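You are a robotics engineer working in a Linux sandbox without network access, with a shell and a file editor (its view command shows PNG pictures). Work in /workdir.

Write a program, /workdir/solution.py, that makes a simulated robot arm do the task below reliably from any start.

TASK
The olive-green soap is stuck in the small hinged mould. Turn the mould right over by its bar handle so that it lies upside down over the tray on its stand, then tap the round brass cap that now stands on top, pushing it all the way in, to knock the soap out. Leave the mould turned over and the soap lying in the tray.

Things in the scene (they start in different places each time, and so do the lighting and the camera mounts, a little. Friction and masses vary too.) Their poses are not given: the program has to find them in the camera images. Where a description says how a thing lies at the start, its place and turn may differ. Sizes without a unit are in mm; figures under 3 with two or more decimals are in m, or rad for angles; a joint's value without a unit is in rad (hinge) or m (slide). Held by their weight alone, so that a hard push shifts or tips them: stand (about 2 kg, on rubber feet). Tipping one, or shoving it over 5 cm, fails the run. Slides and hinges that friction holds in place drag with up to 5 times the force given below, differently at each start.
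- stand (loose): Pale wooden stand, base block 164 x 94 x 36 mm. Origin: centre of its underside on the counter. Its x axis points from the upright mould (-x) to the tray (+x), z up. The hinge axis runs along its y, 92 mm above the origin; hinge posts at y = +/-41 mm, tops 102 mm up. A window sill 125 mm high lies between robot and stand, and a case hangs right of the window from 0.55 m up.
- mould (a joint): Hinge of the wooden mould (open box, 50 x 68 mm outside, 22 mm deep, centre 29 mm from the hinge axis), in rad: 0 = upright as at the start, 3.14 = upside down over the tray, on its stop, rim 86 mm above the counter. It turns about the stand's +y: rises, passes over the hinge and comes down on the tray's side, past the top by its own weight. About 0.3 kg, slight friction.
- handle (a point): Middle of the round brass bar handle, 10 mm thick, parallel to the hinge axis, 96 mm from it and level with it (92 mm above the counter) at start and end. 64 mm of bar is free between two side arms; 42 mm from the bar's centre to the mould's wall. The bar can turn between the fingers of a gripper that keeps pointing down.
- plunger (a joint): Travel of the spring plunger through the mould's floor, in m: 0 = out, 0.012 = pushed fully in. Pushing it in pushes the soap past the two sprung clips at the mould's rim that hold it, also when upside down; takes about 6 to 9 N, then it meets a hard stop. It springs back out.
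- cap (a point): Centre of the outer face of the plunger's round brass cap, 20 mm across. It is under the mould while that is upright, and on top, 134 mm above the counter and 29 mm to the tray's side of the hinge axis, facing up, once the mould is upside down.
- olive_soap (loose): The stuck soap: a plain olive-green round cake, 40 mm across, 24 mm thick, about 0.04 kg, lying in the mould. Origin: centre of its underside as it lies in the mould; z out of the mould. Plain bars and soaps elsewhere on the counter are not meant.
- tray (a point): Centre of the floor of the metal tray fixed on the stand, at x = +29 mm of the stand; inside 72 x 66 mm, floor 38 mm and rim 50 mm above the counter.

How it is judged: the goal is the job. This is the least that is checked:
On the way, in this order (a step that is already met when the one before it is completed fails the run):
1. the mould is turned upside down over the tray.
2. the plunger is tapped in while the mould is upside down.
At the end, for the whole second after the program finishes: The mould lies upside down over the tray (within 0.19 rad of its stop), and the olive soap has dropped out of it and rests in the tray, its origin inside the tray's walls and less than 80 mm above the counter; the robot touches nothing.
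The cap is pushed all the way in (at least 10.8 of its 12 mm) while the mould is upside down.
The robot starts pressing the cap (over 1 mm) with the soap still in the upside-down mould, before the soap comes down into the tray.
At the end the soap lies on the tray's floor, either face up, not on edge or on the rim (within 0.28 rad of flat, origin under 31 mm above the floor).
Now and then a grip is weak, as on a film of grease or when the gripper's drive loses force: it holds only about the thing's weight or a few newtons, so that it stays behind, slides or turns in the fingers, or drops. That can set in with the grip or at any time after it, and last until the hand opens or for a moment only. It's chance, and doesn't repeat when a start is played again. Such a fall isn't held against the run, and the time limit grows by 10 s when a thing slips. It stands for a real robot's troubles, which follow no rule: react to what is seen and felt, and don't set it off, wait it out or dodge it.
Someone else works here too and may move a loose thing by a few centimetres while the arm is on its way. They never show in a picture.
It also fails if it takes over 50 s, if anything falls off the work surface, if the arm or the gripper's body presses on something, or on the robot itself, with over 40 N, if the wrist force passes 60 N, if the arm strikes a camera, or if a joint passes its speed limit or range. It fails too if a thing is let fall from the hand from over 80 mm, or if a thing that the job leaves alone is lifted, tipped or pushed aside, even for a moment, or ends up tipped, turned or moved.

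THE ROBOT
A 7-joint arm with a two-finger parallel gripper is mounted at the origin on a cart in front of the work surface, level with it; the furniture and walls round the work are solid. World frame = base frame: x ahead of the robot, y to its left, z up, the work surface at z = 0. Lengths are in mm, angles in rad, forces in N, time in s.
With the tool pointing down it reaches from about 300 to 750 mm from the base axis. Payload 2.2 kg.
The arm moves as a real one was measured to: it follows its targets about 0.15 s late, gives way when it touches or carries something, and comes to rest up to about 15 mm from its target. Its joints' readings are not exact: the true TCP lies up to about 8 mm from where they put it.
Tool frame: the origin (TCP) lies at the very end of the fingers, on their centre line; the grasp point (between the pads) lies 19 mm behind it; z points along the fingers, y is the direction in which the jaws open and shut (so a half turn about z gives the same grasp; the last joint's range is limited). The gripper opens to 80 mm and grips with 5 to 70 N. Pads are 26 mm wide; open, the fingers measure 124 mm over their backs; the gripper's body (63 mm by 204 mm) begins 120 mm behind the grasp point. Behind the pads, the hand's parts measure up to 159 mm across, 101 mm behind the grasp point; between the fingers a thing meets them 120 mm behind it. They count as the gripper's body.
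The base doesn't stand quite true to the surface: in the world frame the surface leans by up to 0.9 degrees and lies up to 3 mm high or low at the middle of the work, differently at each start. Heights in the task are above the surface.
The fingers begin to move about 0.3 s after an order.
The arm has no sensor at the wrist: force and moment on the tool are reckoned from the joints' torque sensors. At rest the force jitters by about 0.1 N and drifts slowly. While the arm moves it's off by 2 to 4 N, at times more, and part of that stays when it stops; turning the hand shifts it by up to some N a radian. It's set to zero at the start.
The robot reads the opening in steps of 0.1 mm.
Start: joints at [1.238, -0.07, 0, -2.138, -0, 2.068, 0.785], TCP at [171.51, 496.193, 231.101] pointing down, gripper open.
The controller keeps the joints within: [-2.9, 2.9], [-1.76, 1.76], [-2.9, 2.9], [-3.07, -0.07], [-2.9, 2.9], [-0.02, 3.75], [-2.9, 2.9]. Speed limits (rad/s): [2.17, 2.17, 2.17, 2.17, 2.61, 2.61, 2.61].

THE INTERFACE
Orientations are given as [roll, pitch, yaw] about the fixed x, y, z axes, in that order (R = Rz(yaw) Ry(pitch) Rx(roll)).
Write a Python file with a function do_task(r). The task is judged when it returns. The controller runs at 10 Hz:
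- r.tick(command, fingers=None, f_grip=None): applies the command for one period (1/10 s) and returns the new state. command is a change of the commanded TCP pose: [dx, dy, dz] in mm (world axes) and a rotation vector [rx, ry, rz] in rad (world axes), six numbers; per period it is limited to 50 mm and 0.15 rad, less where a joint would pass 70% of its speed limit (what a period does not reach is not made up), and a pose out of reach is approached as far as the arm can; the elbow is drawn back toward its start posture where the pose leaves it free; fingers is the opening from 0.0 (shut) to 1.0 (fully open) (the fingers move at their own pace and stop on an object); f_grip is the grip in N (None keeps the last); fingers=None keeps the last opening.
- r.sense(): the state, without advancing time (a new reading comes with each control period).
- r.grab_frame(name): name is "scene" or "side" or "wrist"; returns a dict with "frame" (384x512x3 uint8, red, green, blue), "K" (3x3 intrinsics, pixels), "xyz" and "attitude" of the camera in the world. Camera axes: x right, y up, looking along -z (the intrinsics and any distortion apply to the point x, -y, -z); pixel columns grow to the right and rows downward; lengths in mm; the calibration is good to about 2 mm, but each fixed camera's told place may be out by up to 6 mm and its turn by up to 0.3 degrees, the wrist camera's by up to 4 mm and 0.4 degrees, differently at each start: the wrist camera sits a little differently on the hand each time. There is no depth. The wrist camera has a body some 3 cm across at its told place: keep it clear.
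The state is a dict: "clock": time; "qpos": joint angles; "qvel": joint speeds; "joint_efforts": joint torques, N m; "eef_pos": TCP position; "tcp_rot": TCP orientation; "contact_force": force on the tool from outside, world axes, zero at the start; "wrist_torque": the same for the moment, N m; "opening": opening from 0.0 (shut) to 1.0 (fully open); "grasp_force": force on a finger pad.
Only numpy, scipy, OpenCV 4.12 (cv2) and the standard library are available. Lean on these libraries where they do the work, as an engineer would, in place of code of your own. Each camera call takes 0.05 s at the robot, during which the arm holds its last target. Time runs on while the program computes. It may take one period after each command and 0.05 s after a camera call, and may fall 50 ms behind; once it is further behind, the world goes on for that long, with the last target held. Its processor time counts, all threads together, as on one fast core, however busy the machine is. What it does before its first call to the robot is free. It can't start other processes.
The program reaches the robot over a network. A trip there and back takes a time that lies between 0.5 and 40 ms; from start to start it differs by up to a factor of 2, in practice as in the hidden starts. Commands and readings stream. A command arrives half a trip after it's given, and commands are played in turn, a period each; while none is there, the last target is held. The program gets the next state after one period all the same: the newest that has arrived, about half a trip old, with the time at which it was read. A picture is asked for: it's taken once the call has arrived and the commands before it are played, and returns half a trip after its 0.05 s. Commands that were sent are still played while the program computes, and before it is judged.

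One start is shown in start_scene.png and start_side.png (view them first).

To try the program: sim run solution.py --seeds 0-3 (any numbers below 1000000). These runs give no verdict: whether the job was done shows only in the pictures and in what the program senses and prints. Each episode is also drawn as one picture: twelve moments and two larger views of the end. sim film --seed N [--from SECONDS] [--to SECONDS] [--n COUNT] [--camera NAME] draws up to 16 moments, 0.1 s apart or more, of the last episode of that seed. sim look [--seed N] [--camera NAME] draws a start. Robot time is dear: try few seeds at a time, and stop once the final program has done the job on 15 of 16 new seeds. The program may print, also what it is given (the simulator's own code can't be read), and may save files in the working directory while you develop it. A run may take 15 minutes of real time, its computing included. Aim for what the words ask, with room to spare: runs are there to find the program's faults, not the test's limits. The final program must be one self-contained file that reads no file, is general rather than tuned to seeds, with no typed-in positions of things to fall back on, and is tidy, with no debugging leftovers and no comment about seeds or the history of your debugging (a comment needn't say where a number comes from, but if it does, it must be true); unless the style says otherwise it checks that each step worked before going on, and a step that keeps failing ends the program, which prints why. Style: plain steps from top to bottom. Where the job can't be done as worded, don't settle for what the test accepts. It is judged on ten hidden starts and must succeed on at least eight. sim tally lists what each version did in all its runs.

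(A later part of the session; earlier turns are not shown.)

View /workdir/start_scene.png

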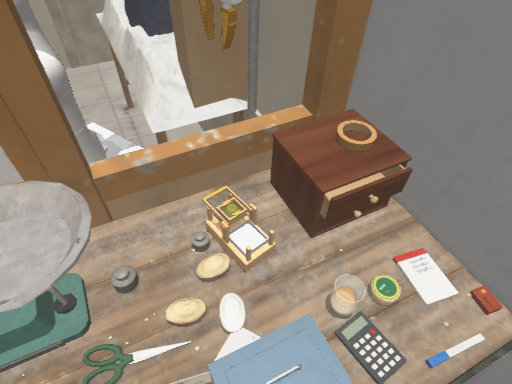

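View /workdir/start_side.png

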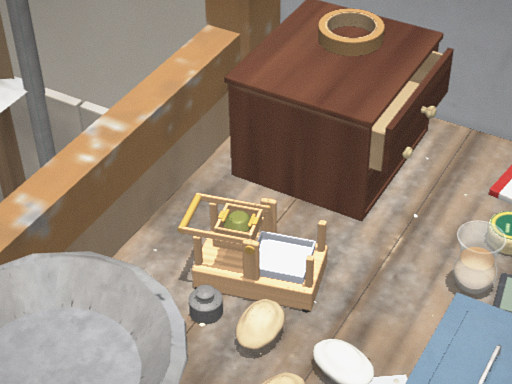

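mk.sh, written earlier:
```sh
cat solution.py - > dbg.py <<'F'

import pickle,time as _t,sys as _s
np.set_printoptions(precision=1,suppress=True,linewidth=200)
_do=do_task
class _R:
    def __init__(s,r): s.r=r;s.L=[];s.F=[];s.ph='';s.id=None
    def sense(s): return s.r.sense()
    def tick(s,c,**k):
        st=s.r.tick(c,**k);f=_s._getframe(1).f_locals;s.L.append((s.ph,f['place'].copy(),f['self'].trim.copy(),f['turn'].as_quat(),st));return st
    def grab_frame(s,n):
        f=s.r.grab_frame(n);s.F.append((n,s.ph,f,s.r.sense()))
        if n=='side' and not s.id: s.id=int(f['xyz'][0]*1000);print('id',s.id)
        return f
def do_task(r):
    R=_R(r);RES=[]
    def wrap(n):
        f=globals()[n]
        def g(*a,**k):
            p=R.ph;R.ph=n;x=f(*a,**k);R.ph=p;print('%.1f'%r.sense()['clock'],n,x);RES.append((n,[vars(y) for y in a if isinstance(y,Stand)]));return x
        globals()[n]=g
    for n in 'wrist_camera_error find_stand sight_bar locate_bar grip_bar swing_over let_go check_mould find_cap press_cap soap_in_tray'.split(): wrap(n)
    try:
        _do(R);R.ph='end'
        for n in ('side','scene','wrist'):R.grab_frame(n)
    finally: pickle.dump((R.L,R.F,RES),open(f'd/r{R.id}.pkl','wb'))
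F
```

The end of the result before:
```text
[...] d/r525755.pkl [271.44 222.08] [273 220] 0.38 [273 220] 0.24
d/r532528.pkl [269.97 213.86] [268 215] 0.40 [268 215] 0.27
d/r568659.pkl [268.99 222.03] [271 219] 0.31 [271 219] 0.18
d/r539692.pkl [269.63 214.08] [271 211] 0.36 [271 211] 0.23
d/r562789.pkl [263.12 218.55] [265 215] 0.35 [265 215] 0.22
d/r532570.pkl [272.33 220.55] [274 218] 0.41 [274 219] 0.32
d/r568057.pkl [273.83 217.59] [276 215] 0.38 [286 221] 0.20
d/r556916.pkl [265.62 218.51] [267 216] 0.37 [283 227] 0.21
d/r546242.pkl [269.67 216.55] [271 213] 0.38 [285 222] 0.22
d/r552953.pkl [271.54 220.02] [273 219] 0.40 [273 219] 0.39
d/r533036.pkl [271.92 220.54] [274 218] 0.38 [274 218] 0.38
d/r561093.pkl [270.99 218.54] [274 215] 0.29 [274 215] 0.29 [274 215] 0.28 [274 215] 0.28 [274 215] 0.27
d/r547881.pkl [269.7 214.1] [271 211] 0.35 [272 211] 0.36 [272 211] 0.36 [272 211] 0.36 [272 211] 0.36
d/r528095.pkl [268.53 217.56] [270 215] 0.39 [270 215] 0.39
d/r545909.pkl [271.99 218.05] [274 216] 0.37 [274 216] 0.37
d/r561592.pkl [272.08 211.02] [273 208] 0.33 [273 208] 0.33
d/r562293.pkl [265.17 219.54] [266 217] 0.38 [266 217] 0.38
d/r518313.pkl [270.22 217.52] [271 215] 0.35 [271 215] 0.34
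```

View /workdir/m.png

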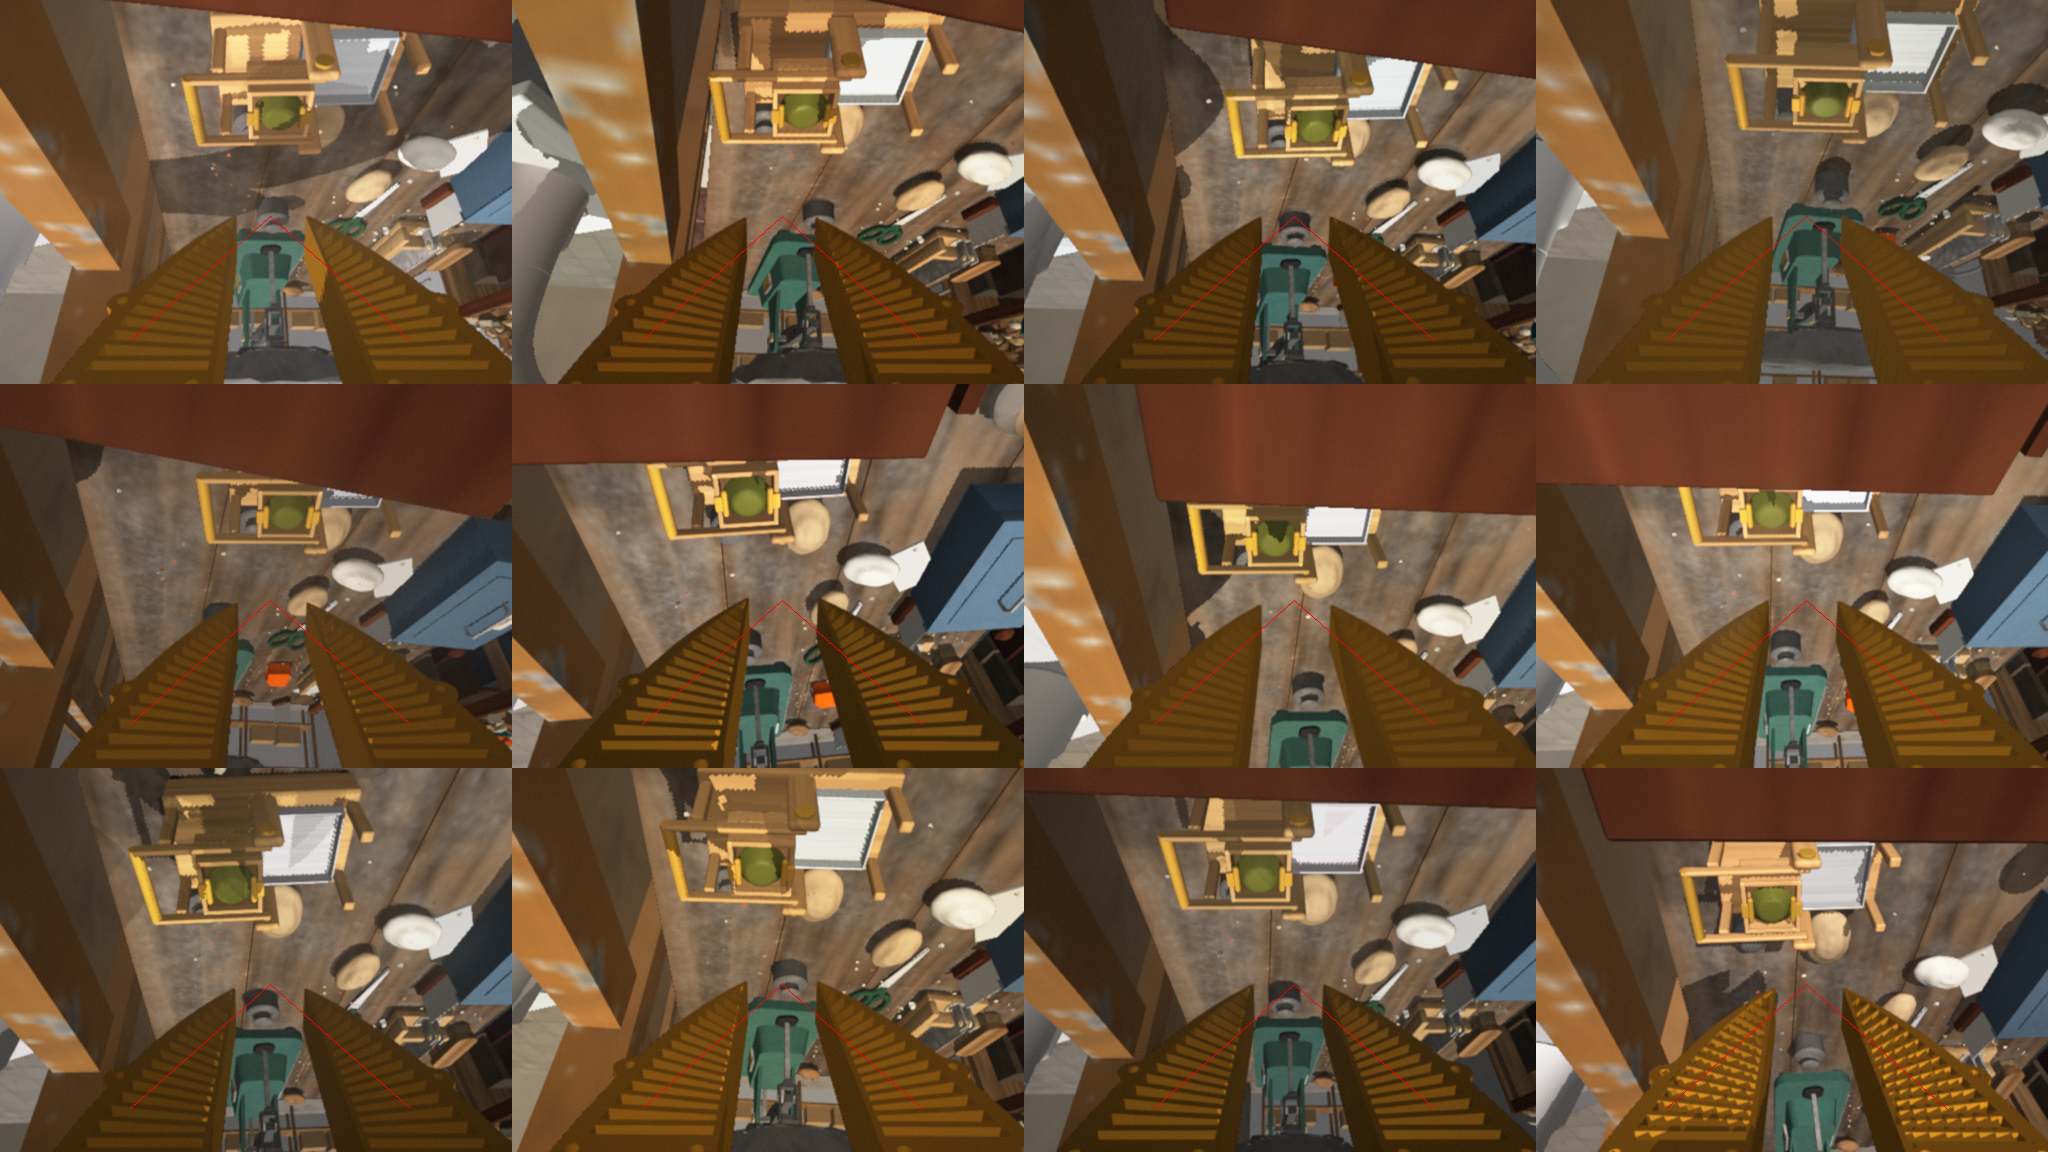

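```bash
cd /workdir && python3 - <<'F'
t=open('t12.py').read()
i=t.index('def apex');j=t.index('ims=[]')
t=t[:i]+'''def apex(view,exp):
    down,across=np.mgrid[-30:31,-30:31]
    depth=down+2-0.68*abs(across-0.12*down)
    wedge=np.float32(np.sign(depth)*(abs(depth)<4))
    win=cv2.getRectSubPix(np.clip(view.yellow,0,0.5),(89,89),tuple(exp))
    m=np.minimum(*[cv2.matchTemplate(win,wedge*h,cv2.TM_CCOEFF)/(wedge*h>0).sum() for h in (across<0,across>0)])
    _,c,_,p=cv2.minMaxLoc(m)
    return exp+p-14,c
'''+t[j:]
t=t.replace("f'{p} {c:.2f}'","f'{(p-b).round(1)} {c:.2f}'").replace("fn,b,*o","fn,*o")
open('t12.py','w').write(t)
F
python3 t12.py
```

```text
d/r547930.pkl [ 7.4 -6.7] 0.21 [ 7.4 -5.7] 0.22 [ 7.4 -5.7] 0.23 [ 7.4 -5.7] 0.23 [ 5.4 -5.7] 0.19
d/r566270.pkl [ 1.1 -1.7] 0.36 [-1.9  0.3] 0.06
d/r544836.pkl [ 0.3 -1.2] 0.35 [-1.7 -0.2] 0.11
d/r542473.pkl [ 0.8 -2.2] 0.33 [-1.2 -1.2] 0.15
d/r559113.pkl [ 0.3 -1.7] 0.20 [-1.7 -0.7] 0.09
d/r563601.pkl [ 0.4 -0.7] 0.35 [ 3.4 -1.7] 0.07
d/r525755.pkl [-0.5 -1.2] 0.37 [-1.5 -0.2] 0.15
d/r532528.pkl [-4.  3.] 0.37 [-5.  3.] 0.18
d/r568659.pkl [-1.  -2.2] 0.27 [-2.  -0.2] 0.08
d/r539692.pkl [-0.7 -2.2] 0.33 [-1.7 -1.2] 0.12
d/r562789.pkl [ 0.9 -2.7] 0.33 [-1.1 -1.7] 0.09
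d/r532570.pkl [ 0.6 -1.7] 0.39 [-0.4 -0.7] 0.25
d/r568057.pkl [ 0.1 -1.7] 0.36 [-0.9  0.3] 0.04
d/r556916.pkl [-0.6 -0.7] 0.35 [-2.6  0.3] 0.07
d/r546242.pkl [-0.7 -2.7] 0.36 [-2.7 -0.7] 0.10
d/r552953.pkl [-1.5 -0.2] 0.36 [ 0.5 -0.2] 0.37
d/r533036.pkl [ 0.1 -0.7] 0.35 [ 0.1 -1.7] 0.36
d/r561093.pkl [ 2.9 -2.7] 0.23 [ 3.9 -2.7] 0.24 [ 3.9 -2.7] 0.23 [ 3.9 -2.7] 0.23 [ 2.9 -2.7] 0.23
d/r547881.pkl [ 0.3 -2.2] 0.34 [ 1.3 -2.2] 0.33 [ 1.3 -2.2] 0.33 [ 1.3 -2.2] 0.33 [ 0.3 -2.2] 0.35
d/r528095.pkl [-0.5 -1.7] 0.37 [-0.5 -1.7] 0.35
d/r545909.pkl [-0.  -1.2] 0.35 [ 1.  -1.2] 0.34
d/r561592.pkl [ 0.9 -1.2] 0.30 [-0.1 -1.2] 0.30
d/r562293.pkl [-0.2 -1.7] 0.36 [-0.2 -1.7] 0.36
d/r518313.pkl [-0.2 -1.7] 0.33 [ 0.8 -1.7] 0.31
```

```bash
cd /workdir && cat > t13.py <<'F'
from u import *
import os,solution as S,sys
def lp(q):
    F=fk(q);P=np.array([F[4]@[0,85,-10,1],F[5]@[0,0,0,1],F[5]@[88,35,0,1],F[7]@[80,-8,-185,1]])[:,:3]
    W=S.WINDOW.inv().apply(P);d=np.hypot(np.maximum(np.maximum(160-W[:,0],W[:,0]-253),0),np.maximum(670-W[:,1],0))
    return d,W,(P-F[7][:3,3])@F[7][:3,:3]
if __name__=='__main__':
  for fn in sorted(glob.glob('d/r*.pkl'),key=os.path.getmtime)[::-1][:int(sys.argv[1])]:
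    L,F,RES=pickle.load(open(fn,'rb'));X=[lp(s['qpos']) for *_,s in L];D=np.array([x[0] for x in X]);i=D.argmin(0)
    print(fn,D.min(0).round(),i,len(L),X[i[0]][1][0].round(),X[i[0]][2][0].round(),X[i[2]][1][2].round(),'maxa',max(x[1][0][1] for x in X).round())
F
python3 t13.py 14
```

View /workdir/start_scene.png

View /workdir/start_side.png

```text
d/r547930.pkl [140. 152.  59.  83.] [32 19 19 19] 453 [236. 530. 452.] [ -28. -127. -311.] [141. 614. 508.] maxa 546.0
d/r568126.pkl [174. 135.  43.  60.] [20 19 20 19] 21 [ 40. 543. 512.] [ -73. -107. -311.] [143. 631. 513.] maxa 548.0
d/r566270.pkl [138. 168.  76. 102.] [139  20  20  18] 262 [294. 539. 434.] [ -11. -129. -312.] [155. 594. 498.] maxa 539.0
d/r544836.pkl [138. 150.  57.  81.] [31 19 19 19] 257 [221. 532. 459.] [ -25. -127. -312.] [141. 616. 508.] maxa 545.0
d/r542473.pkl [147. 171.  79. 107.] [200  19  20  18] 271 [320. 539. 409.] [ -10. -129. -312.] [149. 592. 498.] maxa 541.0
d/r559113.pkl [119. 141.  48.  70.] [34 21 20 19] 269 [277. 553. 451.] [  -6. -130. -312.] [152. 623. 510.] maxa 553.0
d/r563601.pkl [140. 197. 121.  99.] [37 24 21 20] 261 [311. 542. 459.] [ -22. -128. -312.] [267. 550. 541.] maxa 547.0
d/r525755.pkl [134. 192. 129. 104.] [254 254  21  20] 255 [283. 539. 439.] [ -34. -125. -313.] [270. 543. 541.] maxa 547.0
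d/r532528.pkl [132. 196. 120.  99.] [34 35 21 20] 262 [296. 545. 474.] [ -21. -128. -312.] [281. 553. 539.] maxa 550.0
d/r568659.pkl [158. 209. 133. 130.] [200  37  39  16] 257 [337. 536. 431.] [ -15. -129. -313.] [288. 541. 449.] maxa 542.0
d/r539692.pkl [189. 226. 151. 149.] [141  37  38  15] 262 [309. 490. 416.] [ -30. -126. -314.] [302. 527. 441.] maxa 490.0
d/r562789.pkl [136. 198. 125. 114.] [35 36 22 20] 246 [294. 540. 464.] [ -21. -128. -311.] [281. 549. 530.] maxa 551.0
d/r532570.pkl [135. 207. 132. 113.] [252 252  22  20] 253 [322. 554. 429.] [ -21. -128. -312.] [287. 542. 533.] maxa 554.0
d/r568057.pkl [132. 184. 122. 112.] [253 253  37  20] 254 [271. 539. 430.] [ -34. -125. -313.] [298. 557. 464.] maxa 549.0
```

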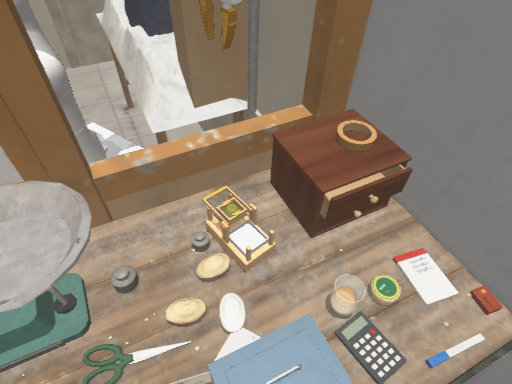

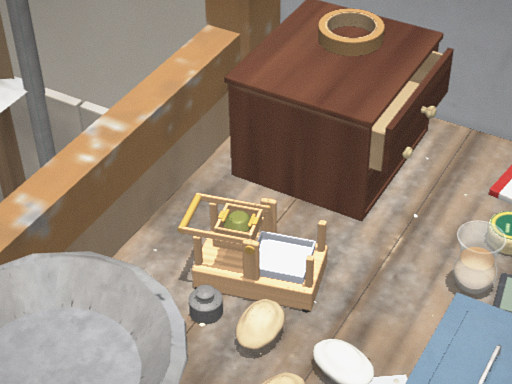

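```bash
cd /workdir && python3 - <<'F'
from u import *
import os,solution as S
im=[]
for fn in sorted(glob.glob('d/r*.pkl'),key=os.path.getmtime)[::-1][:12]:
    L,F,RES=pickle.load(open(fn,'rb'));f=[x[2] for x in F if x[0]=='side'][0]
    n,a=np.meshgrid(np.arange(280,620),np.arange(780,440,-1));P=S.WINDOW.apply(np.c_[n.ravel(),a.ravel(),np.full(n.size,195)])
    uv=proj(f,P).astype('f').reshape(*n.shape,2);x=cv2.remap(f['frame'][...,::-1].copy(),uv,None,1)
    for k in (500,550,600): cv2.line(x,(0,780-k),(340,780-k),(255,255,0),1)
    im.append(x)
cv2.imwrite('m.png',np.vstack([np.hstack(im[i:i+4]) for i in (0,4,8)]))
F
```

View /workdir/m.png

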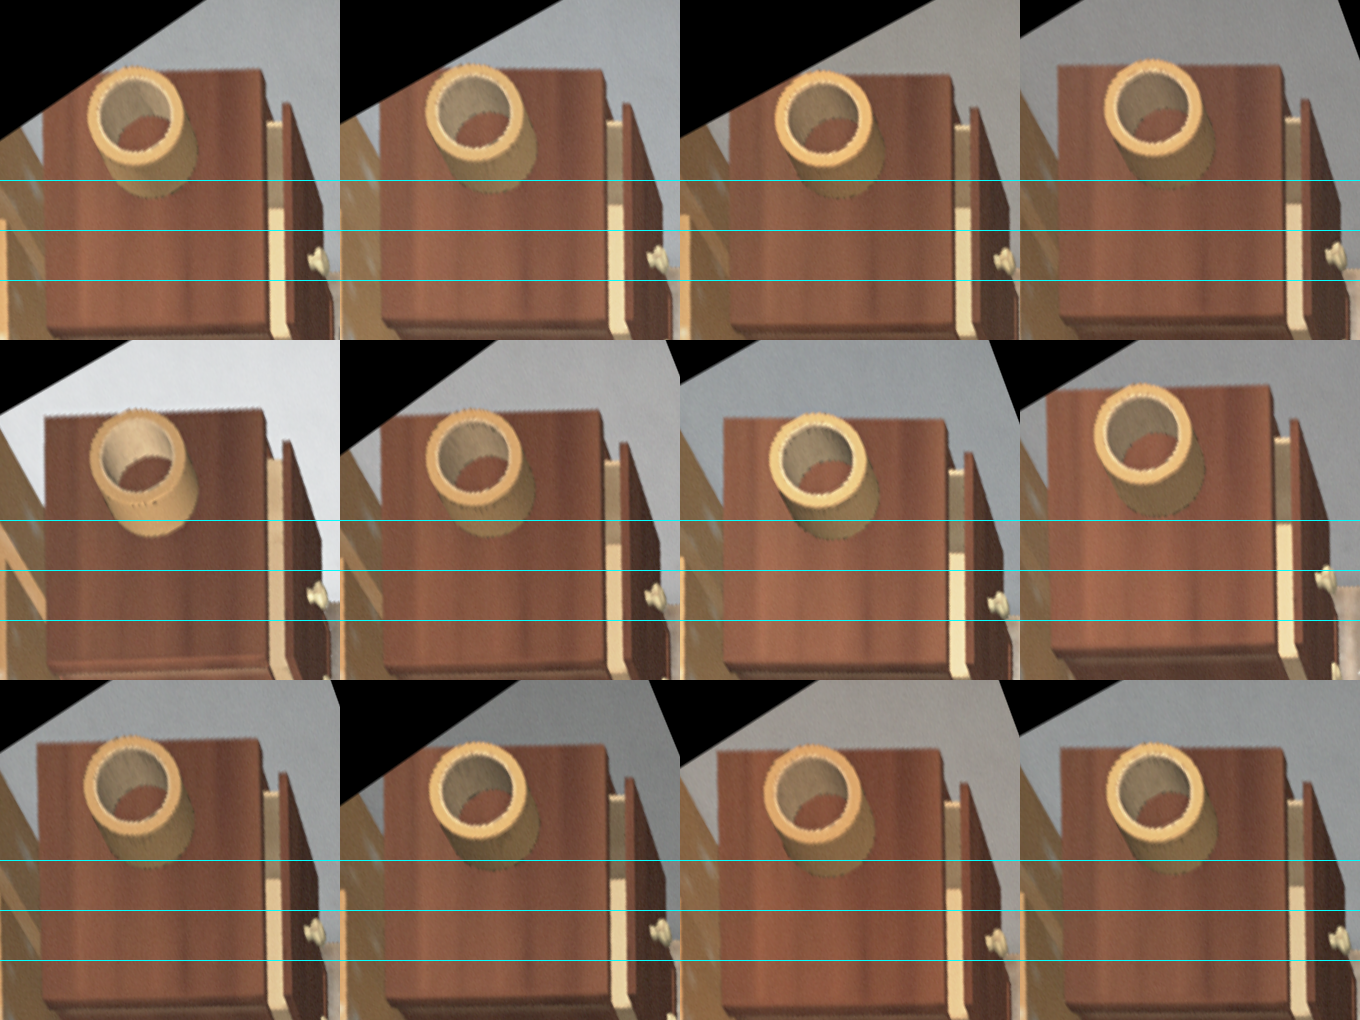

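```bash
cd /workdir && cp solution.py v13.py && python3 - <<'F'
from ed import Ed
e=Ed()
e.r('''                     [[224, -200, 400]''','''                     [[160, 665, 0], [253, 900, 1500]],        # left post
                     [[224, -200, 400]''')
e.r('''# Balls (x, y, z, radius) that cover the hand, in the tool frame, and the right side of the
# elbow, in a frame on the elbow joint that runs outward, rightward and up.
HAND_BALLS = np.array([[80, -8, -185, 25]]''','''# Balls (x, y, z, radius) that cover the wrist, its camera and the hand, in the tool frame, and
# the right side of the elbow, in a frame on the elbow joint that runs outward, rightward and up.
HAND_BALLS = np.array([[0, 0, -345, 55], [80, -8, -185, 25]]''')
e.r('''    def at_height(''','''    def pixel(self, point):
        x, y, depth = self.K @ self.axes.T @ (point - self.place)
        return x / depth, y / depth

    def at_height(''')
e.span('def wrist_camera_error','# ---------------------------------------------------------------- choosing','''def wrist_camera_error(view, state):
    """How far the wrist camera sits beside its told place, in the tool frame, judged by where it
    sees the point of the wedge that the shut fingers form. None if that can't be made out."""
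    half, slack = 30, 14
    tool = Rotation.from_euler("xyz", state["tcp_rot"])
    tip = state["eef_pos"] + tool.apply(TIP_CORNER)
    down, across = np.mgrid[-half:half + 1, -half:half + 1]
    inside = down + 3 - 0.68 * abs(across - 0.12 * down)
    edges = [np.float32(np.sign(inside) * (abs(inside) < 4) * side)
             for side in (across < 0, across > 0)]
    size = 2 * (half + slack) + 1
    patch = cv2.getRectSubPix(np.clip(view.yellow, 0, 0.5), (size, size), view.pixel(tip))
    matches = [cv2.matchTemplate(patch, edge, cv2.TM_CCOEFF) / (edge > 0).sum() for edge in edges]
    _, contrast, _, peak = cv2.minMaxLoc(np.minimum(*matches))
    ray = unit(view.ray(np.add(view.pixel(tip), peak) - slack))
    error = np.cross(ray, np.cross(tip - view.place, ray))
    return tool.inv().apply(error) if contrast > 0.1 else None


''')
e.r('wrist_camera_error(View(robot.grab_frame("wrist")), self.state)','np.zeros(3)')
e.r('''        if camera == "wrist":
''','''        if camera == "wrist":
            error = wrist_camera_error(view, self.robot.sense()) if self.opening < 2 else None
            if error is not None:
                self.camera_error = error
''')
e.r('''        arm.go_to(seen, OVERHEAD,''','''        arm.set_fingers(0, SHUT_GRIP)
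        arm.go_to(seen, OVERHEAD,''')
e.r('''            continue
        seen = hover_over_bar(arm, seen, shift, 0)''','''            continue
        arm.set_fingers(WORK_OPENING, BAR_GRIP)
        seen = hover_over_bar(arm, seen, shift, 0)''')
e.r('''        seen = find_stand(arm)
        arm.set_fingers(WORK_OPENING, BAR_GRIP)
''','''        seen = find_stand(arm)
''')
e.r('''with the shut fingertips; True if it went all the way."""''','''with the shut fingertips. Returns whether it went all
    the way, and how far the fingertips strayed sideways."""''')
e.r('''    arm.draw_back(stand, 75)
    return stopped is not None and abs(stopped - pushed_in) < 7
''','''    strayed = (arm.state["eef_pos"] - touch) * [1, 1, 0]
    arm.draw_back(stand, 75)
    return stopped is not None and abs(stopped - pushed_in) < 7, strayed
''')
e.r('''    force = 15
''','''    """Press the cap until it has gone all the way in and the soap is seen in the tray."""
    force, aim_off = 15, np.zeros(3)
''')
e.r('pushed_in = press_cap(arm, stand_with(CAP, cap, stand.yaw)','pushed_in, strayed = press_cap(arm, stand_with(CAP, cap + aim_off, stand.yaw)')
e.r('''        force = 24
''','''        force, aim_off = 24, np.clip(aim_off - 0.4 * strayed, -6, 6)
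''')
e.save()
F
cat > t14.py <<'F'
from u import *
import os
for fn in sorted(glob.glob('d/r*.pkl'),key=os.path.getmtime)[::-1][:10]:
    L,F,RES=pickle.load(open(fn,'rb'))
    print(fn,*[Ro.from_euler('xyz',s['tcp_rot']).inv().apply(f['xyz']-s['eef_pos']).round(1) for n,ph,f,s in F if n=='wrist'][:4])
F
python3 t14.py
```

```text
d/r547930.pkl [  80.3   -8.3 -185.2] [  80.4   -8.6 -184.8] [  80.3   -8.4 -185.2] [  80.7   -8.  -185.4]
d/r568126.pkl [  80.3   -8.3 -185.2]
d/r566270.pkl [  80.3   -8.3 -185.2] [  80.5   -8.7 -184.9] [  80.2   -8.3 -185.3] [  80.6   -8.1 -185.1]
d/r544836.pkl [  80.3   -8.3 -185.2] [  80.4   -8.5 -184.9] [  80.3   -8.4 -185.2] [  80.2   -8.4 -185.1]
d/r542473.pkl [  80.3   -8.3 -185.2] [  80.6   -8.5 -185. ] [  80.2   -8.2 -185.1] [  80.2   -8.3 -185.1]
d/r559113.pkl [  80.3   -8.3 -185.2] [  80.8   -8.4 -185. ] [  80.3   -8.4 -185.2] [  80.2   -8.4 -185.1]
d/r563601.pkl [  80.3   -8.3 -185.2] [  80.7   -8.6 -184.6] [  80.3   -8.4 -185.2] [  80.2   -8.3 -185.1]
d/r525755.pkl [  80.3   -8.3 -185.2] [  80.5   -8.6 -185.1] [  80.3   -8.4 -185.2] [  80.3   -8.5 -184.8]
d/r532528.pkl [  80.3   -8.3 -185.2] [  80.9   -8.7 -184.4] [  80.3   -8.4 -185.2] [  80.3   -8.4 -184.7]
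d/r568659.pkl [  80.3   -8.3 -185.2] [  80.4   -8.4 -185.2] [  80.3   -8.4 -185.2] [  80.3   -8.5 -184.9]
```

```bash
cd /workdir && sed -i 's/^def job/import t13\ndef job/; s/\[\[\*elb(q),\*hand(p,Ro.from_matrix(fk(q)\[-1\]\[:3,:3\]))\]/[[*elb(q),*hand(p,Ro.from_matrix(fk(q)[-1][:3,:3])),t13.lp(q)[0][2]-44]/; s/%3.0f %3.0f,%3.0f %3.0f %3.0f/& %3.0f/; s/in range(5)/in range(6)/' t2.py && sed -i "s/s\['tcp_rot'\]))\] for/s['tcp_rot'])),t2.t13.lp(s['qpos'])[0][2]-44] for/" cl.py && time OMP_NUM_THREADS=1 python3 t2.py
```

```text
[[ 9.08 14.96  8.59 11.51 -4.07 48.68]
 [ 9.73 16.04 11.33 14.31  1.89 50.38]
 [14.34 18.4  14.3  17.76 16.41 54.66]
 [25.67 21.41 18.52 23.76 25.19 58.95]]
0 (565, 42, -23)  37  51, 96 113  85  62| 20  37, 62  69  82 111|  9  25, 14  46  71 142| 63  24, 27  26  38 210| 56  25, 24  46  50 175 45/3 28/0 42/0 44/0 33/0
0 (560, 35, -29)  37  50, 94 110  85  61| 21  33, 64  74  87 126|  9  21, 13  61  84 152| 61  24, 25  35  55 230| 57  22, 22  59  64 199 46/3 27/0 43/1 45/0 34/0
0 (527, 32, -31)  36  49, 92 110  84  64| 22  38, 54  76  86 114|  9  17,  9  56  61 139| 61  23,  9  56  95 243| 28  32, 19  50  88 107 47/6 30/0 43/2 47/0 37/0
1 (622, 41, -17)  39  53,102 115  67  58| 24  30, 69  68  67 131| 15  15, 15  32  56 155| 71  44, 40  32  34 229| 69  31, 33  42  37 189 43/0 25/0 41/0 40/0 29/1
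1 (612, 28, -21)  38  51, 98 113  75  59| 23  30, 65  72  77 138| 13  15, 15  44  70 161| 68  42, 35  29  44 233| 66  28, 30  46  50 203 45/0 26/1 42/0 42/0 31/0
1 (562, 114, -30)  40  59,123 125  54  53| 36  58, 84  75  40  62| 31  42, 26  22  34  82| 53  15, 22  35  45 210| 73  40, 39  39  38 141 36/2 22/12 34/7 36/3 29/0
2 (577, 2, -24)  36  42, 91 119  86  64| 35  43, 34  68  87 118| 18  25,  9  57  89 121| 59  24, 22  43  69 242| 56  20, 17  65  76 211 47/4 36/8 45/4 47/0 35/0
2 (527, 32, -31)  36  49, 92 110  84  64| 22  38, 54  76  86 114|  9  17,  9  56  61 139| 61  23,  9  56  95 243| 28  32, 19  50  88 107 47/6 30/0 43/2 47/0 37/0
2 (579, 1, -25)  37  41, 92 116  86  63| 34  42, 36  68  89 120| 17  25,  9  59  90 123| 59  25, 22  45  69 245| 57  20, 17  67  76 218 47/0 35/9 45/4 47/0 35/0
3 (571, 116, -20)  40  59,123 128  52  53| 39  59, 82  69  38  60| 34  37, 28  12  15  80| 57  21, 26  24  29 151| 60  44, 38  26  31  79 36/0 27/11 35/7 36/6 28/9
3 (638, 93, -30)  42  57,130 118  38  49| 62  39, 81  75  18 134| 53  28, 21  12  18 138| 62  35, 33  30  32 241| 77  41, 58  49  31 197 32/8 23/0 32/2 30/7 23/7
3 (635, 95, -30)  42  58,130 118  38  49| 61  39, 82  75  18 131| 52  28, 21  13  19 136| 62  35, 33  31  32 241| 77  42, 57  50  31 196 32/7 22/0 32/3 30/6 23/6
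4 (493, 109, -22)  37  59,116 122  82  64| 43  59, 90  55  22  64| 32  27, 20  25  -4  76| 44  30, 30  21  24  95| 31  35, 35  50  37  76 39/0 33/0 40/0 40/0 32/0
4 (496, 108, -14)  36  64,118 120  82  66| 36  64,102  53  23  65| 25  30, 22  25  -3  81| 23  29, 37  27  18  77| 30  36, 36  43  35  69 41/1 33/0 42/0 40/0 31/0
4 (489, 94, -20)  36  60,109 117  83  67| 34  60, 88  55  25  68| 24  24, 18  27  -2  90| 44  24, 30  26  28 112| 29  33, 32  47  43  85 42/0 33/0 43/0 42/0 33/0
5 (635, 95, -30)  42  58,130 118  38  49| 61  39, 82  75  18 131| 52  28, 21  13  19 136| 62  35, 33  31  32 241| 77  42, 57  50  31 196 32/7 22/0 32/3 30/6 23/6
5 (638, 93, -30)  42  57,130 118  38  49| 62  39, 81  75  18 134| 53  28, 21  12  18 138| 62  35, 33  30  32 241| 77  41, 58  49  31 197 32/8 23/0 32/2 30/7 23/7
5 (614, 105, -28)  42  59,128 122  40  49| 47  40, 84  76  24 107| 41  28, 24  14  24 117| 61  27, 31  29  32 230| 77  40, 50  44  29 169 34/5 21/0 32/4 32/4 25/3

real	0m49.164s
user	2m48.970s
sys	0m2.417s
```

```bash
cd /workdir && python3 - <<'F'
from u import *
import solution as S
L,F,RES=pickle.load(open('d/r518313.pkl','rb'))
g=lambda n:[x[2] for x in F if x[0]==n][0]
a,b=g('scene'),g('side');d1,d2=ray(a,(253,60))[:2],ray(b,(33,80))[:2]
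t=np.linalg.solve(np.c_[d1,-d2],(b['xyz']-a['xyz'])[:2]);print(a['xyz'][:2]+t[0]*d1,a['xyz'],b['xyz'])
F
sh mk.sh; sim run dbg.py --seeds 104,106 2>&1 | cut -c1-170; python3 cl.py 2
```

```text
[125.49 664.91] [ 854.56 -347.69  721.28] [ 518.31 -890.59  943.59]
seed 104: ran (28.89 s, 0.05 s of it while the program computed)
  peaks (forces smoothed over 0.04 s; joint_speed as a share of its limit): {'wrist_N': 17.63, 'joint_speed': 0.36}
  printed:
    id 568126
    0.1 find_stand [538.7 141.2   0. ]@-27.8
    3.2 wrist_camera_error [1.6 1.8 0.6]
    3.2 sight_bar [16.4  3.   0. ]
    5.4 sight_bar [14.1  2.   0. ]
    5.4 locate_bar ([538.7 141.2   0. ]@-27.8, array([14.1,  2. ,  0. ]))
    8.1 grip_bar True
    12.4 swing_over None
    14.3 let_go None
    14.4 check_mould ([538.7 141.2   0. ]@-27.8, np.float64(2.792526803190927))
      push exp 123.7 low 86.0 stop 95.45762390409246 xy [-0.9  0.5 19.8] [ 0.7  0.8 17.4]
    20.4 check_mould ([538.7 141.2   0. ]@-27.8, np.float64(3.141592653589793))
    20.4 seat_mould ([538.7 141.2   0. ]@-27.8, array([14.1,  2. , -0.3]))
    22.4 wrist_camera_error [3.3 1.2 1.2]
    22.4 find_cap [580.1 125.5 133.7]
      push exp 140.6 low 120.6 stop 125.96690676953342 xy [ 0.6  0.1 20.4] [ 0.6  0.9 19. ]
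    27.2 press_cap (np.True_, array([ 0.6,  0.1, -0. ]))
    27.2 soap_in_tray True
    27.3 check_mould ([538.7 141.2   0. ]@-27.8, np.float64(3.141592653589793))
    done: the mould is turned over and the soap lies in the tray
seed 106: ran (29.28 s)
  peaks (forces smoothed over 0.04 s; joint_speed as a share of its limit): {'wrist_N': 19.59, 'joint_speed': 0.36}
  printed:
    id 547930
    0.1 find_stand [552.2  72.1   0. ]@-23.1
    3.5 wrist_camera_error [ 0.5 -0.6  0.2]
    3.5 sight_bar [ 6.4 11.   0. ]
    5.9 sight_bar [3.9 9.9 0. ]
    5.9 locate_bar ([552.2  72.1   0. ]@-23.1, array([3.9, 9.9, 0. ]))
    8.6 grip_bar True
    13.2 swing_over None
    15.1 let_go None
    15.2 check_mould ([552.2  72.1   0. ]@-23.1, np.float64(3.0892327760299634))
      push exp 100.0 low 86.0 stop 96.6058880762071 xy [-3.2 -0.3 17.1] [-0.8  1.2 16. ]
    20.4 check_mould ([552.2  72.1   0. ]@-23.1, np.float64(3.0892327760299634))
    20.4 seat_mould ([552.2  72.1   0. ]@-23.1, array([3.9, 9.9, 0.3]))
    22.3 wrist_camera_error [ 1.1 -1.7  0.5]
    22.3 find_cap [585.6  65.9 134.3]
      push exp 142.1 low 122.1 stop 127.6760600345119 xy [ 2.  -0.8 23.1] [ 1.   2.3 18.9]
    27.5 press_cap (np.True_, array([ 2. , -0.8, -0. ]))
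    27.6 soap_in_tray True
    27.7 check_mould ([552.2  72.1   0. ]@-23.1, np.float64(3.1066860685499065))
    done: the mould is turned over and the soap lies in the tray
seed 104 drawn, picture: /workdir/pics/film_55_104.png
seed 106 drawn, picture: /workdir/pics/film_55_106.png
2 run
d/r568126.pkl [(29, 'grip', 5.9), (19, 'seat', 17.1), (25, 'seat', 19.2), (16, 'swin', 8.2), (19, 'pres', 27.2), (34, 'loca', 2.0)] 9.3
d/r547930.pkl [(20, 'grip', 6.3), (29, 'seat', 17.8), (22, 'grip', 8.2), (19, 'seat', 19.5), (5, 'seat', 19.9), (39, 'loca', 2.1)] 8.4
```

```bash
cd /workdir && awk 'length>100' solution.py; sim run solution.py --seeds 200-207 2>&1 | cut -c1-170
```

```text
seed 200: ran (29.07 s)
  peaks (forces smoothed over 0.04 s; joint_speed as a share of its limit): {'wrist_N': 18.66, 'joint_speed': 0.33}
  printed:
    done: the mould is turned over and the soap lies in the tray
seed 201: ran (29.12 s)
  peaks (forces smoothed over 0.04 s; joint_speed as a share of its limit): {'wrist_N': 18.32, 'joint_speed': 0.33}
  printed:
    done: the mould is turned over and the soap lies in the tray
seed 202: ran (28.77 s)
  peaks (forces smoothed over 0.04 s; joint_speed as a share of its limit): {'wrist_N': 16.88, 'joint_speed': 0.32}
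  printed:
    done: the mould is turned over and the soap lies in the tray
seed 203: ran (28.32 s)
  peaks (forces smoothed over 0.04 s; joint_speed as a share of its limit): {'wrist_N': 18.45, 'joint_speed': 0.33}
  printed:
    done: the mould is turned over and the soap lies in the tray
seed 204: ran (29.0 s)
  peaks (forces smoothed over 0.04 s; joint_speed as a share of its limit): {'wrist_N': 17.75, 'joint_speed': 0.32}
  printed:
    done: the mould is turned over and the soap lies in the tray
seed 205: ran (27.77 s)
  peaks (forces smoothed over 0.04 s; joint_speed as a share of its limit): {'wrist_N': 17.37, 'joint_speed': 0.32}
  printed:
    done: the mould is turned over and the soap lies in the tray
seed 206: ran (29.97 s)
  peaks (forces smoothed over 0.04 s; joint_speed as a share of its limit): {'wrist_N': 17.92, 'joint_speed': 0.32}
  printed:
    done: the mould is turned over and the soap lies in the tray
seed 207: ran (29.15 s)
  peaks (forces smoothed over 0.04 s; joint_speed as a share of its limit): {'wrist_N': 19.54, 'joint_speed': 0.32}
  printed:
    done: the mould is turned over and the soap lies in the tray
seed 200 drawn, picture: /workdir/pics/film_63_200.png
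seed 201 drawn, picture: /workdir/pics/film_63_201.png
seed 202 drawn, picture: /workdir/pics/film_63_202.png
seed 203 drawn, picture: /workdir/pics/film_63_203.png
seed 204 drawn, picture: /workdir/pics/film_63_204.png
seed 205 drawn, picture: /workdir/pics/film_63_205.png
seed 206 drawn, picture: /workdir/pics/film_63_206.png
seed 207 drawn, picture: /workdir/pics/film_63_207.png
8 run
```

```bash
cd /workdir && sim run solution.py --seeds 208-215 2>&1 | cut -c1-170
```

View /workdir/pics/film_63_200.png

```text
seed 208: ran (28.32 s)
  peaks (forces smoothed over 0.04 s; joint_speed as a share of its limit): {'wrist_N': 19.06, 'joint_speed': 0.33}
  printed:
    done: the mould is turned over and the soap lies in the tray
seed 209: ran (29.42 s)
  peaks (forces smoothed over 0.04 s; joint_speed as a share of its limit): {'wrist_N': 17.1, 'joint_speed': 0.37}
  printed:
    done: the mould is turned over and the soap lies in the tray
seed 210: ran (28.64 s)
  peaks (forces smoothed over 0.04 s; joint_speed as a share of its limit): {'wrist_N': 19.05, 'joint_speed': 0.37}
  printed:
    done: the mould is turned over and the soap lies in the tray
seed 211: ran (29.46 s)
  peaks (forces smoothed over 0.04 s; joint_speed as a share of its limit): {'wrist_N': 18.35, 'joint_speed': 0.39}
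  printed:
    done: the mould is turned over and the soap lies in the tray
seed 212: ran (29.17 s)
  peaks (forces smoothed over 0.04 s; joint_speed as a share of its limit): {'wrist_N': 17.01, 'joint_speed': 0.32}
  printed:
    done: the mould is turned over and the soap lies in the tray
seed 213: ran (28.41 s)
  peaks (forces smoothed over 0.04 s; joint_speed as a share of its limit): {'wrist_N': 18.22, 'joint_speed': 0.37}
  printed:
    done: the mould is turned over and the soap lies in the tray
seed 214: ran (28.73 s)
  peaks (forces smoothed over 0.04 s; joint_speed as a share of its limit): {'wrist_N': 18.69, 'joint_speed': 0.33}
  printed:
    done: the mould is turned over and the soap lies in the tray
seed 215: ran (29.02 s)
  peaks (forces smoothed over 0.04 s; joint_speed as a share of its limit): {'wrist_N': 19.14, 'joint_speed': 0.33}
  printed:
    done: the mould is turned over and the soap lies in the tray
seed 208 drawn, picture: /workdir/pics/film_71_208.png
seed 209 drawn, picture: /workdir/pics/film_71_209.png
seed 210 drawn, picture: /workdir/pics/film_71_210.png
seed 211 drawn, picture: /workdir/pics/film_71_211.png
seed 212 drawn, picture: /workdir/pics/film_71_212.png
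seed 213 drawn, picture: /workdir/pics/film_71_213.png
seed 214 drawn, picture: /workdir/pics/film_71_214.png
seed 215 drawn, picture: /workdir/pics/film_71_215.png
8 run
```

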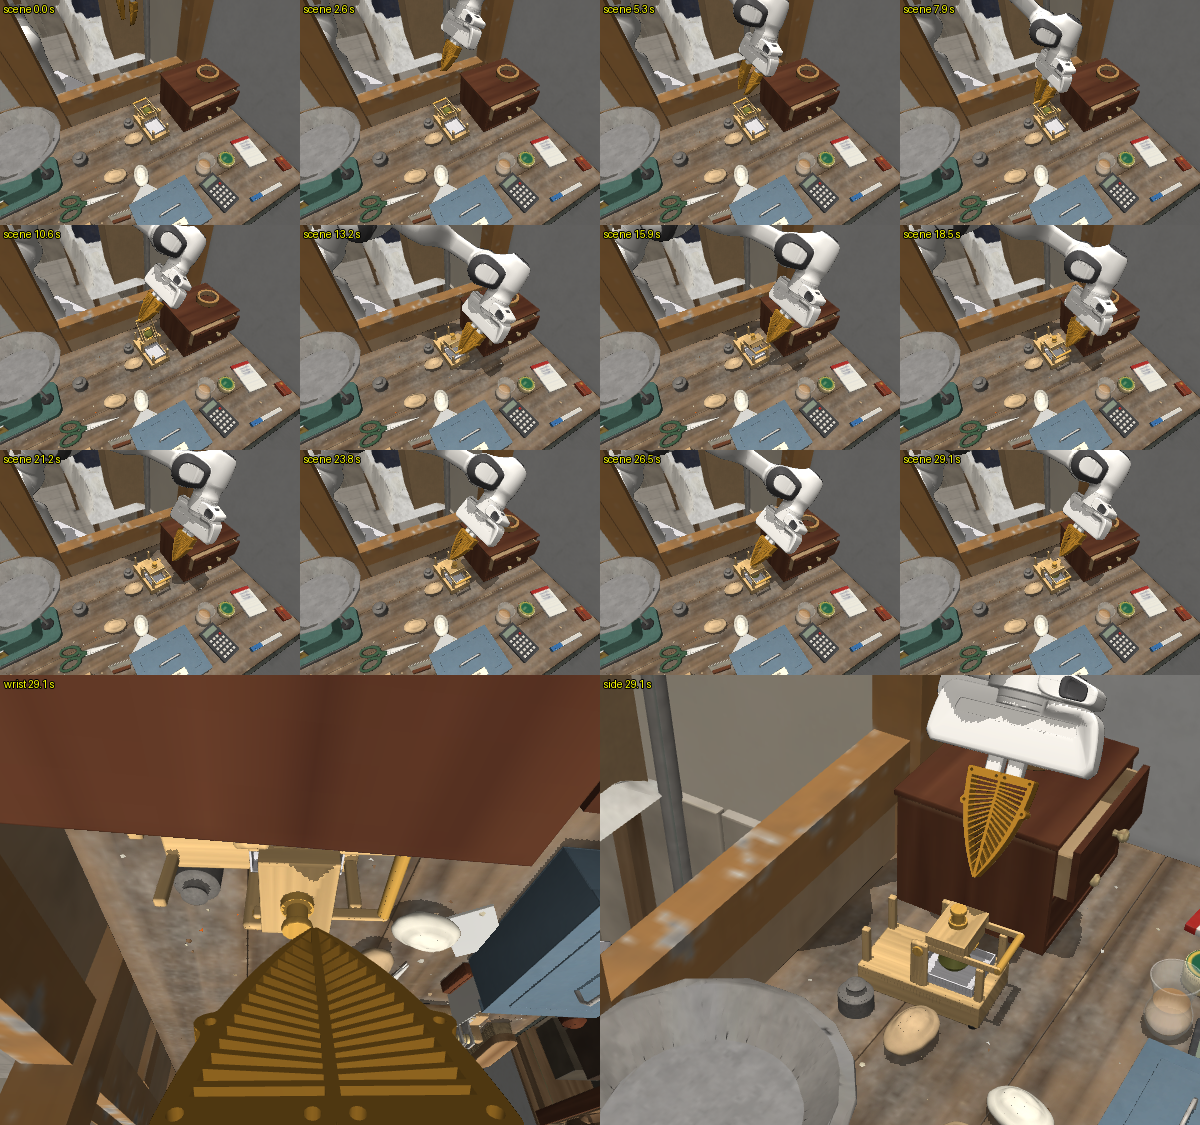

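```bash
cd /workdir && python3 - <<'F'
import cv2,glob,numpy as np
im=[]
for s in range(200,216):
    x=cv2.imread(glob.glob(f'pics/film_*_{s}.png')[0])[675:,600:]
    l=np.log(x.astype('f')+4);g=cv2.GaussianBlur(np.float32((l[...,1]-l[...,2]>-.06)&(l[...,1]-l[...,0]>.5)),(0,0),5)[190:370,230:470]
    c,r=cv2.minMaxLoc(g)[3];c+=230;r+=190
    y=cv2.resize(x[r-70:r+50,c-70:c+80],None,fx=3.2,fy=3.2,interpolation=cv2.INTER_CUBIC);y=np.uint8(255*(y/255)**.7)
    cv2.putText(y,str(s),(5,22),0,.7,(255,255,255),2);im.append(y)
cv2.imwrite('m.png',np.vstack([np.hstack(im[i:i+4]) for i in range(0,16,4)]))
F
sim tally | tail -4; python3 -m pyflakes solution.py 2>&1 | head; grep -n -i "seed\|pickle\|open(" solution.py; wc -l solution.py
```

View /workdir/m.png

```text
version 13, solution.py: 8 runs, on seeds 100-107; peak wrist force 20 N, highest fall 22 mm, largest shift of a thing to be left alone 0 mm
version 14, dbg.py: 2 runs, on seeds 104,106; peak wrist force 16 N, highest fall 15 mm, largest shift of a thing to be left alone 0 mm
version 15, dbg.py: 2 runs, on seeds 104,106; peak wrist force 20 N, highest fall 22 mm, largest shift of a thing to be left alone 0 mm
version 16, solution.py as it stands: 16 runs, on seeds 200-215; peak wrist force 20 N, highest fall 25 mm, largest shift of a thing to be left alone 0 mm
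140:def blob_at(mask, seed):
141:    """The (x, y) pixels of the blob that holds the pixel `seed`."""
143:    return np.argwhere(mask & (labels == labels[seed[1], seed[0]]))[:, ::-1]
672 solution.py
```

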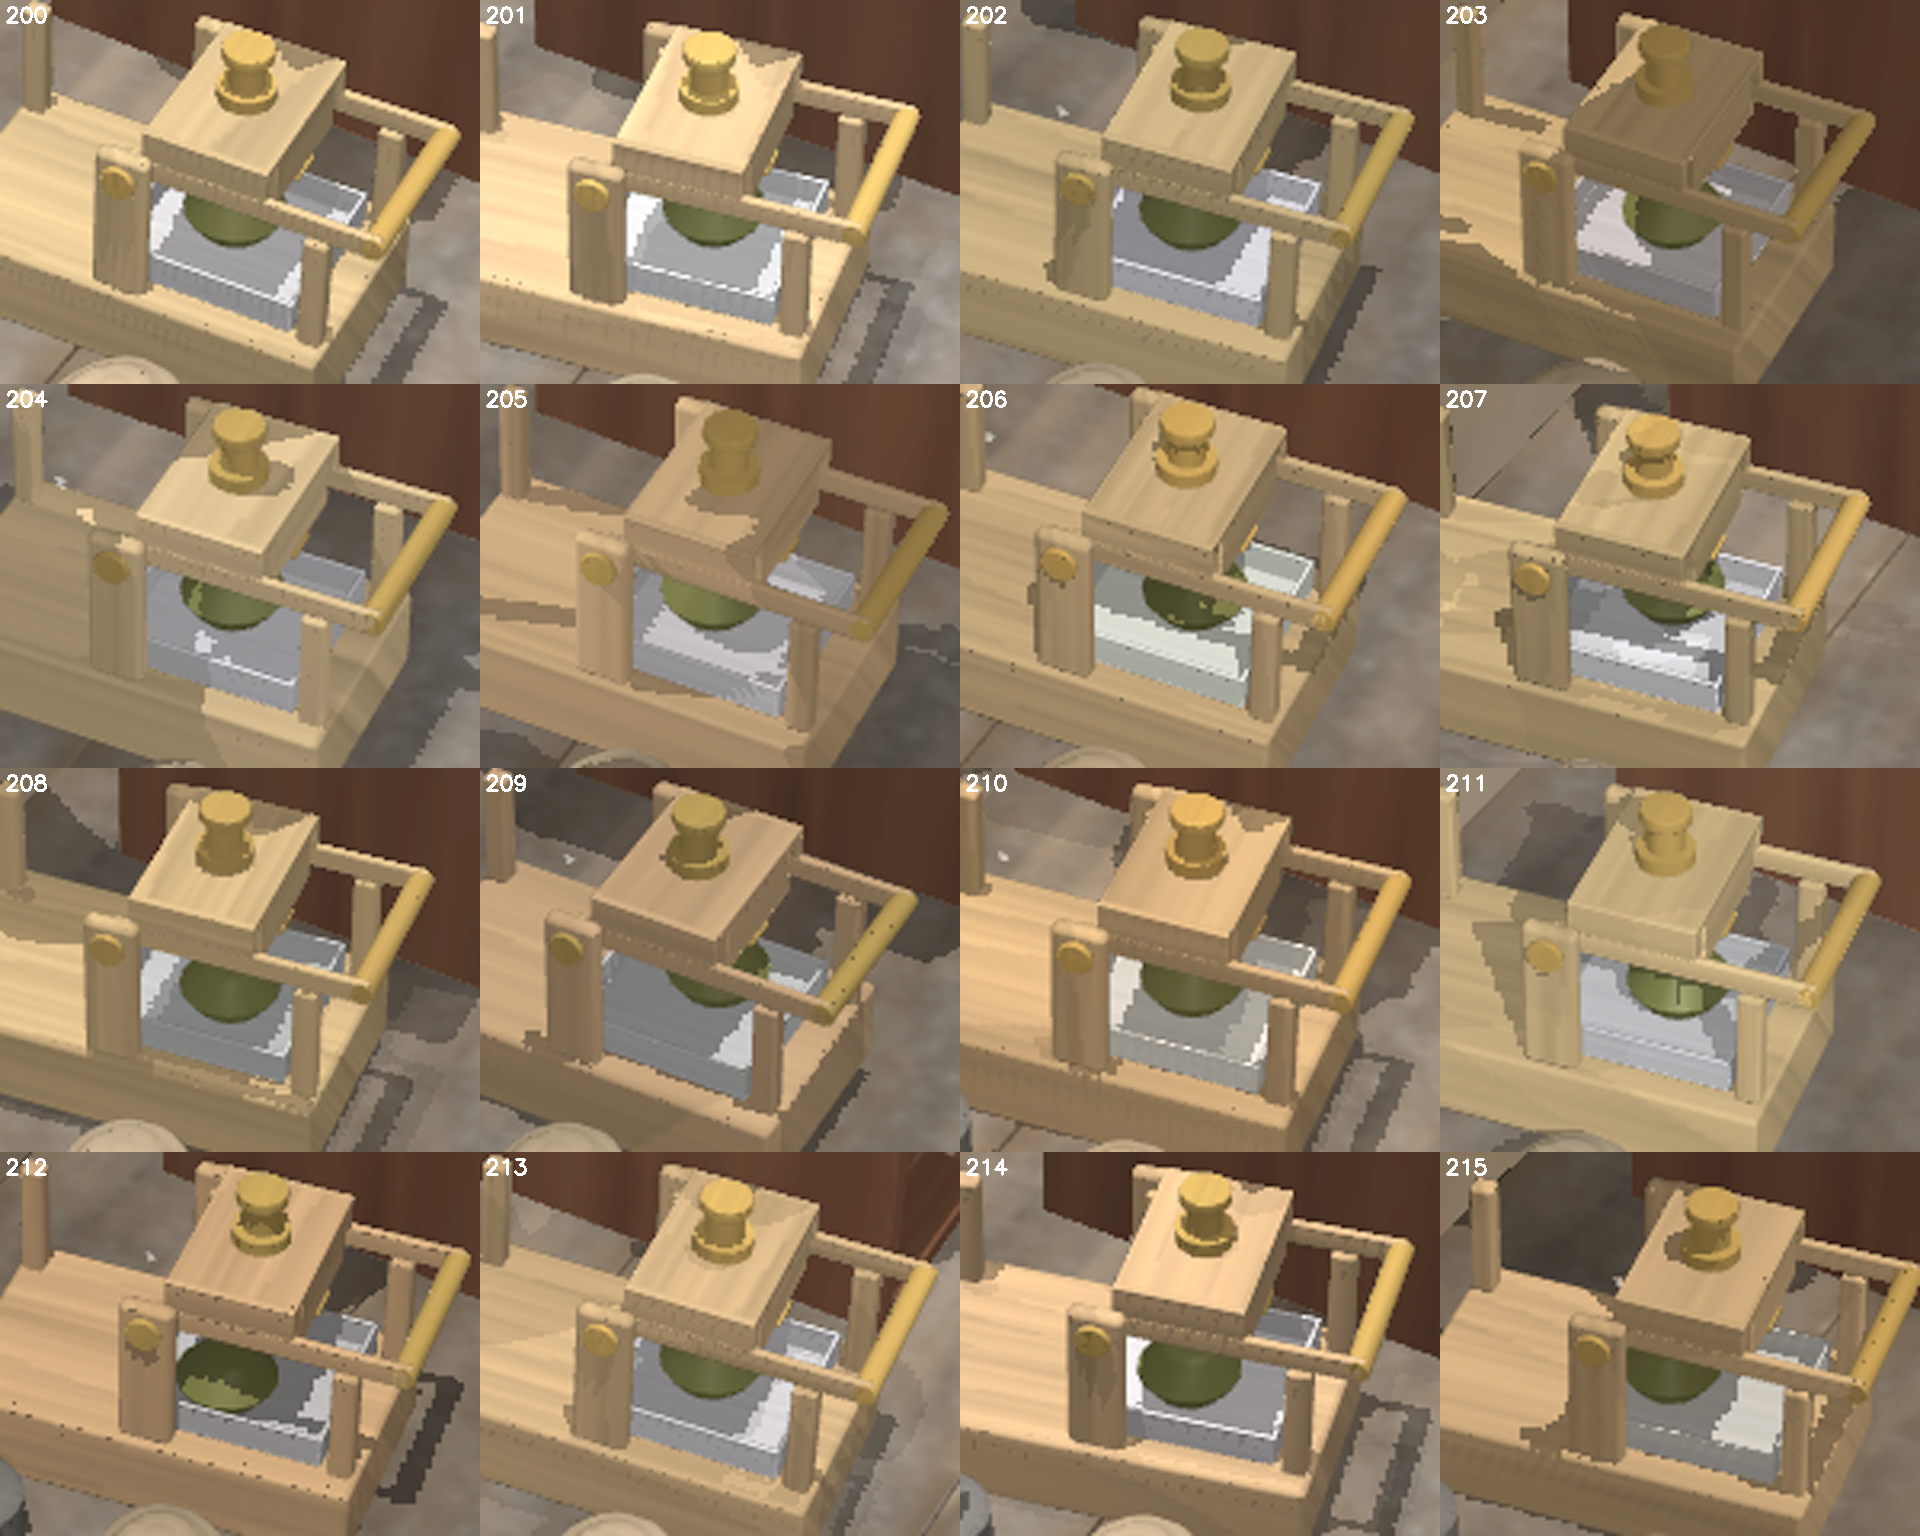

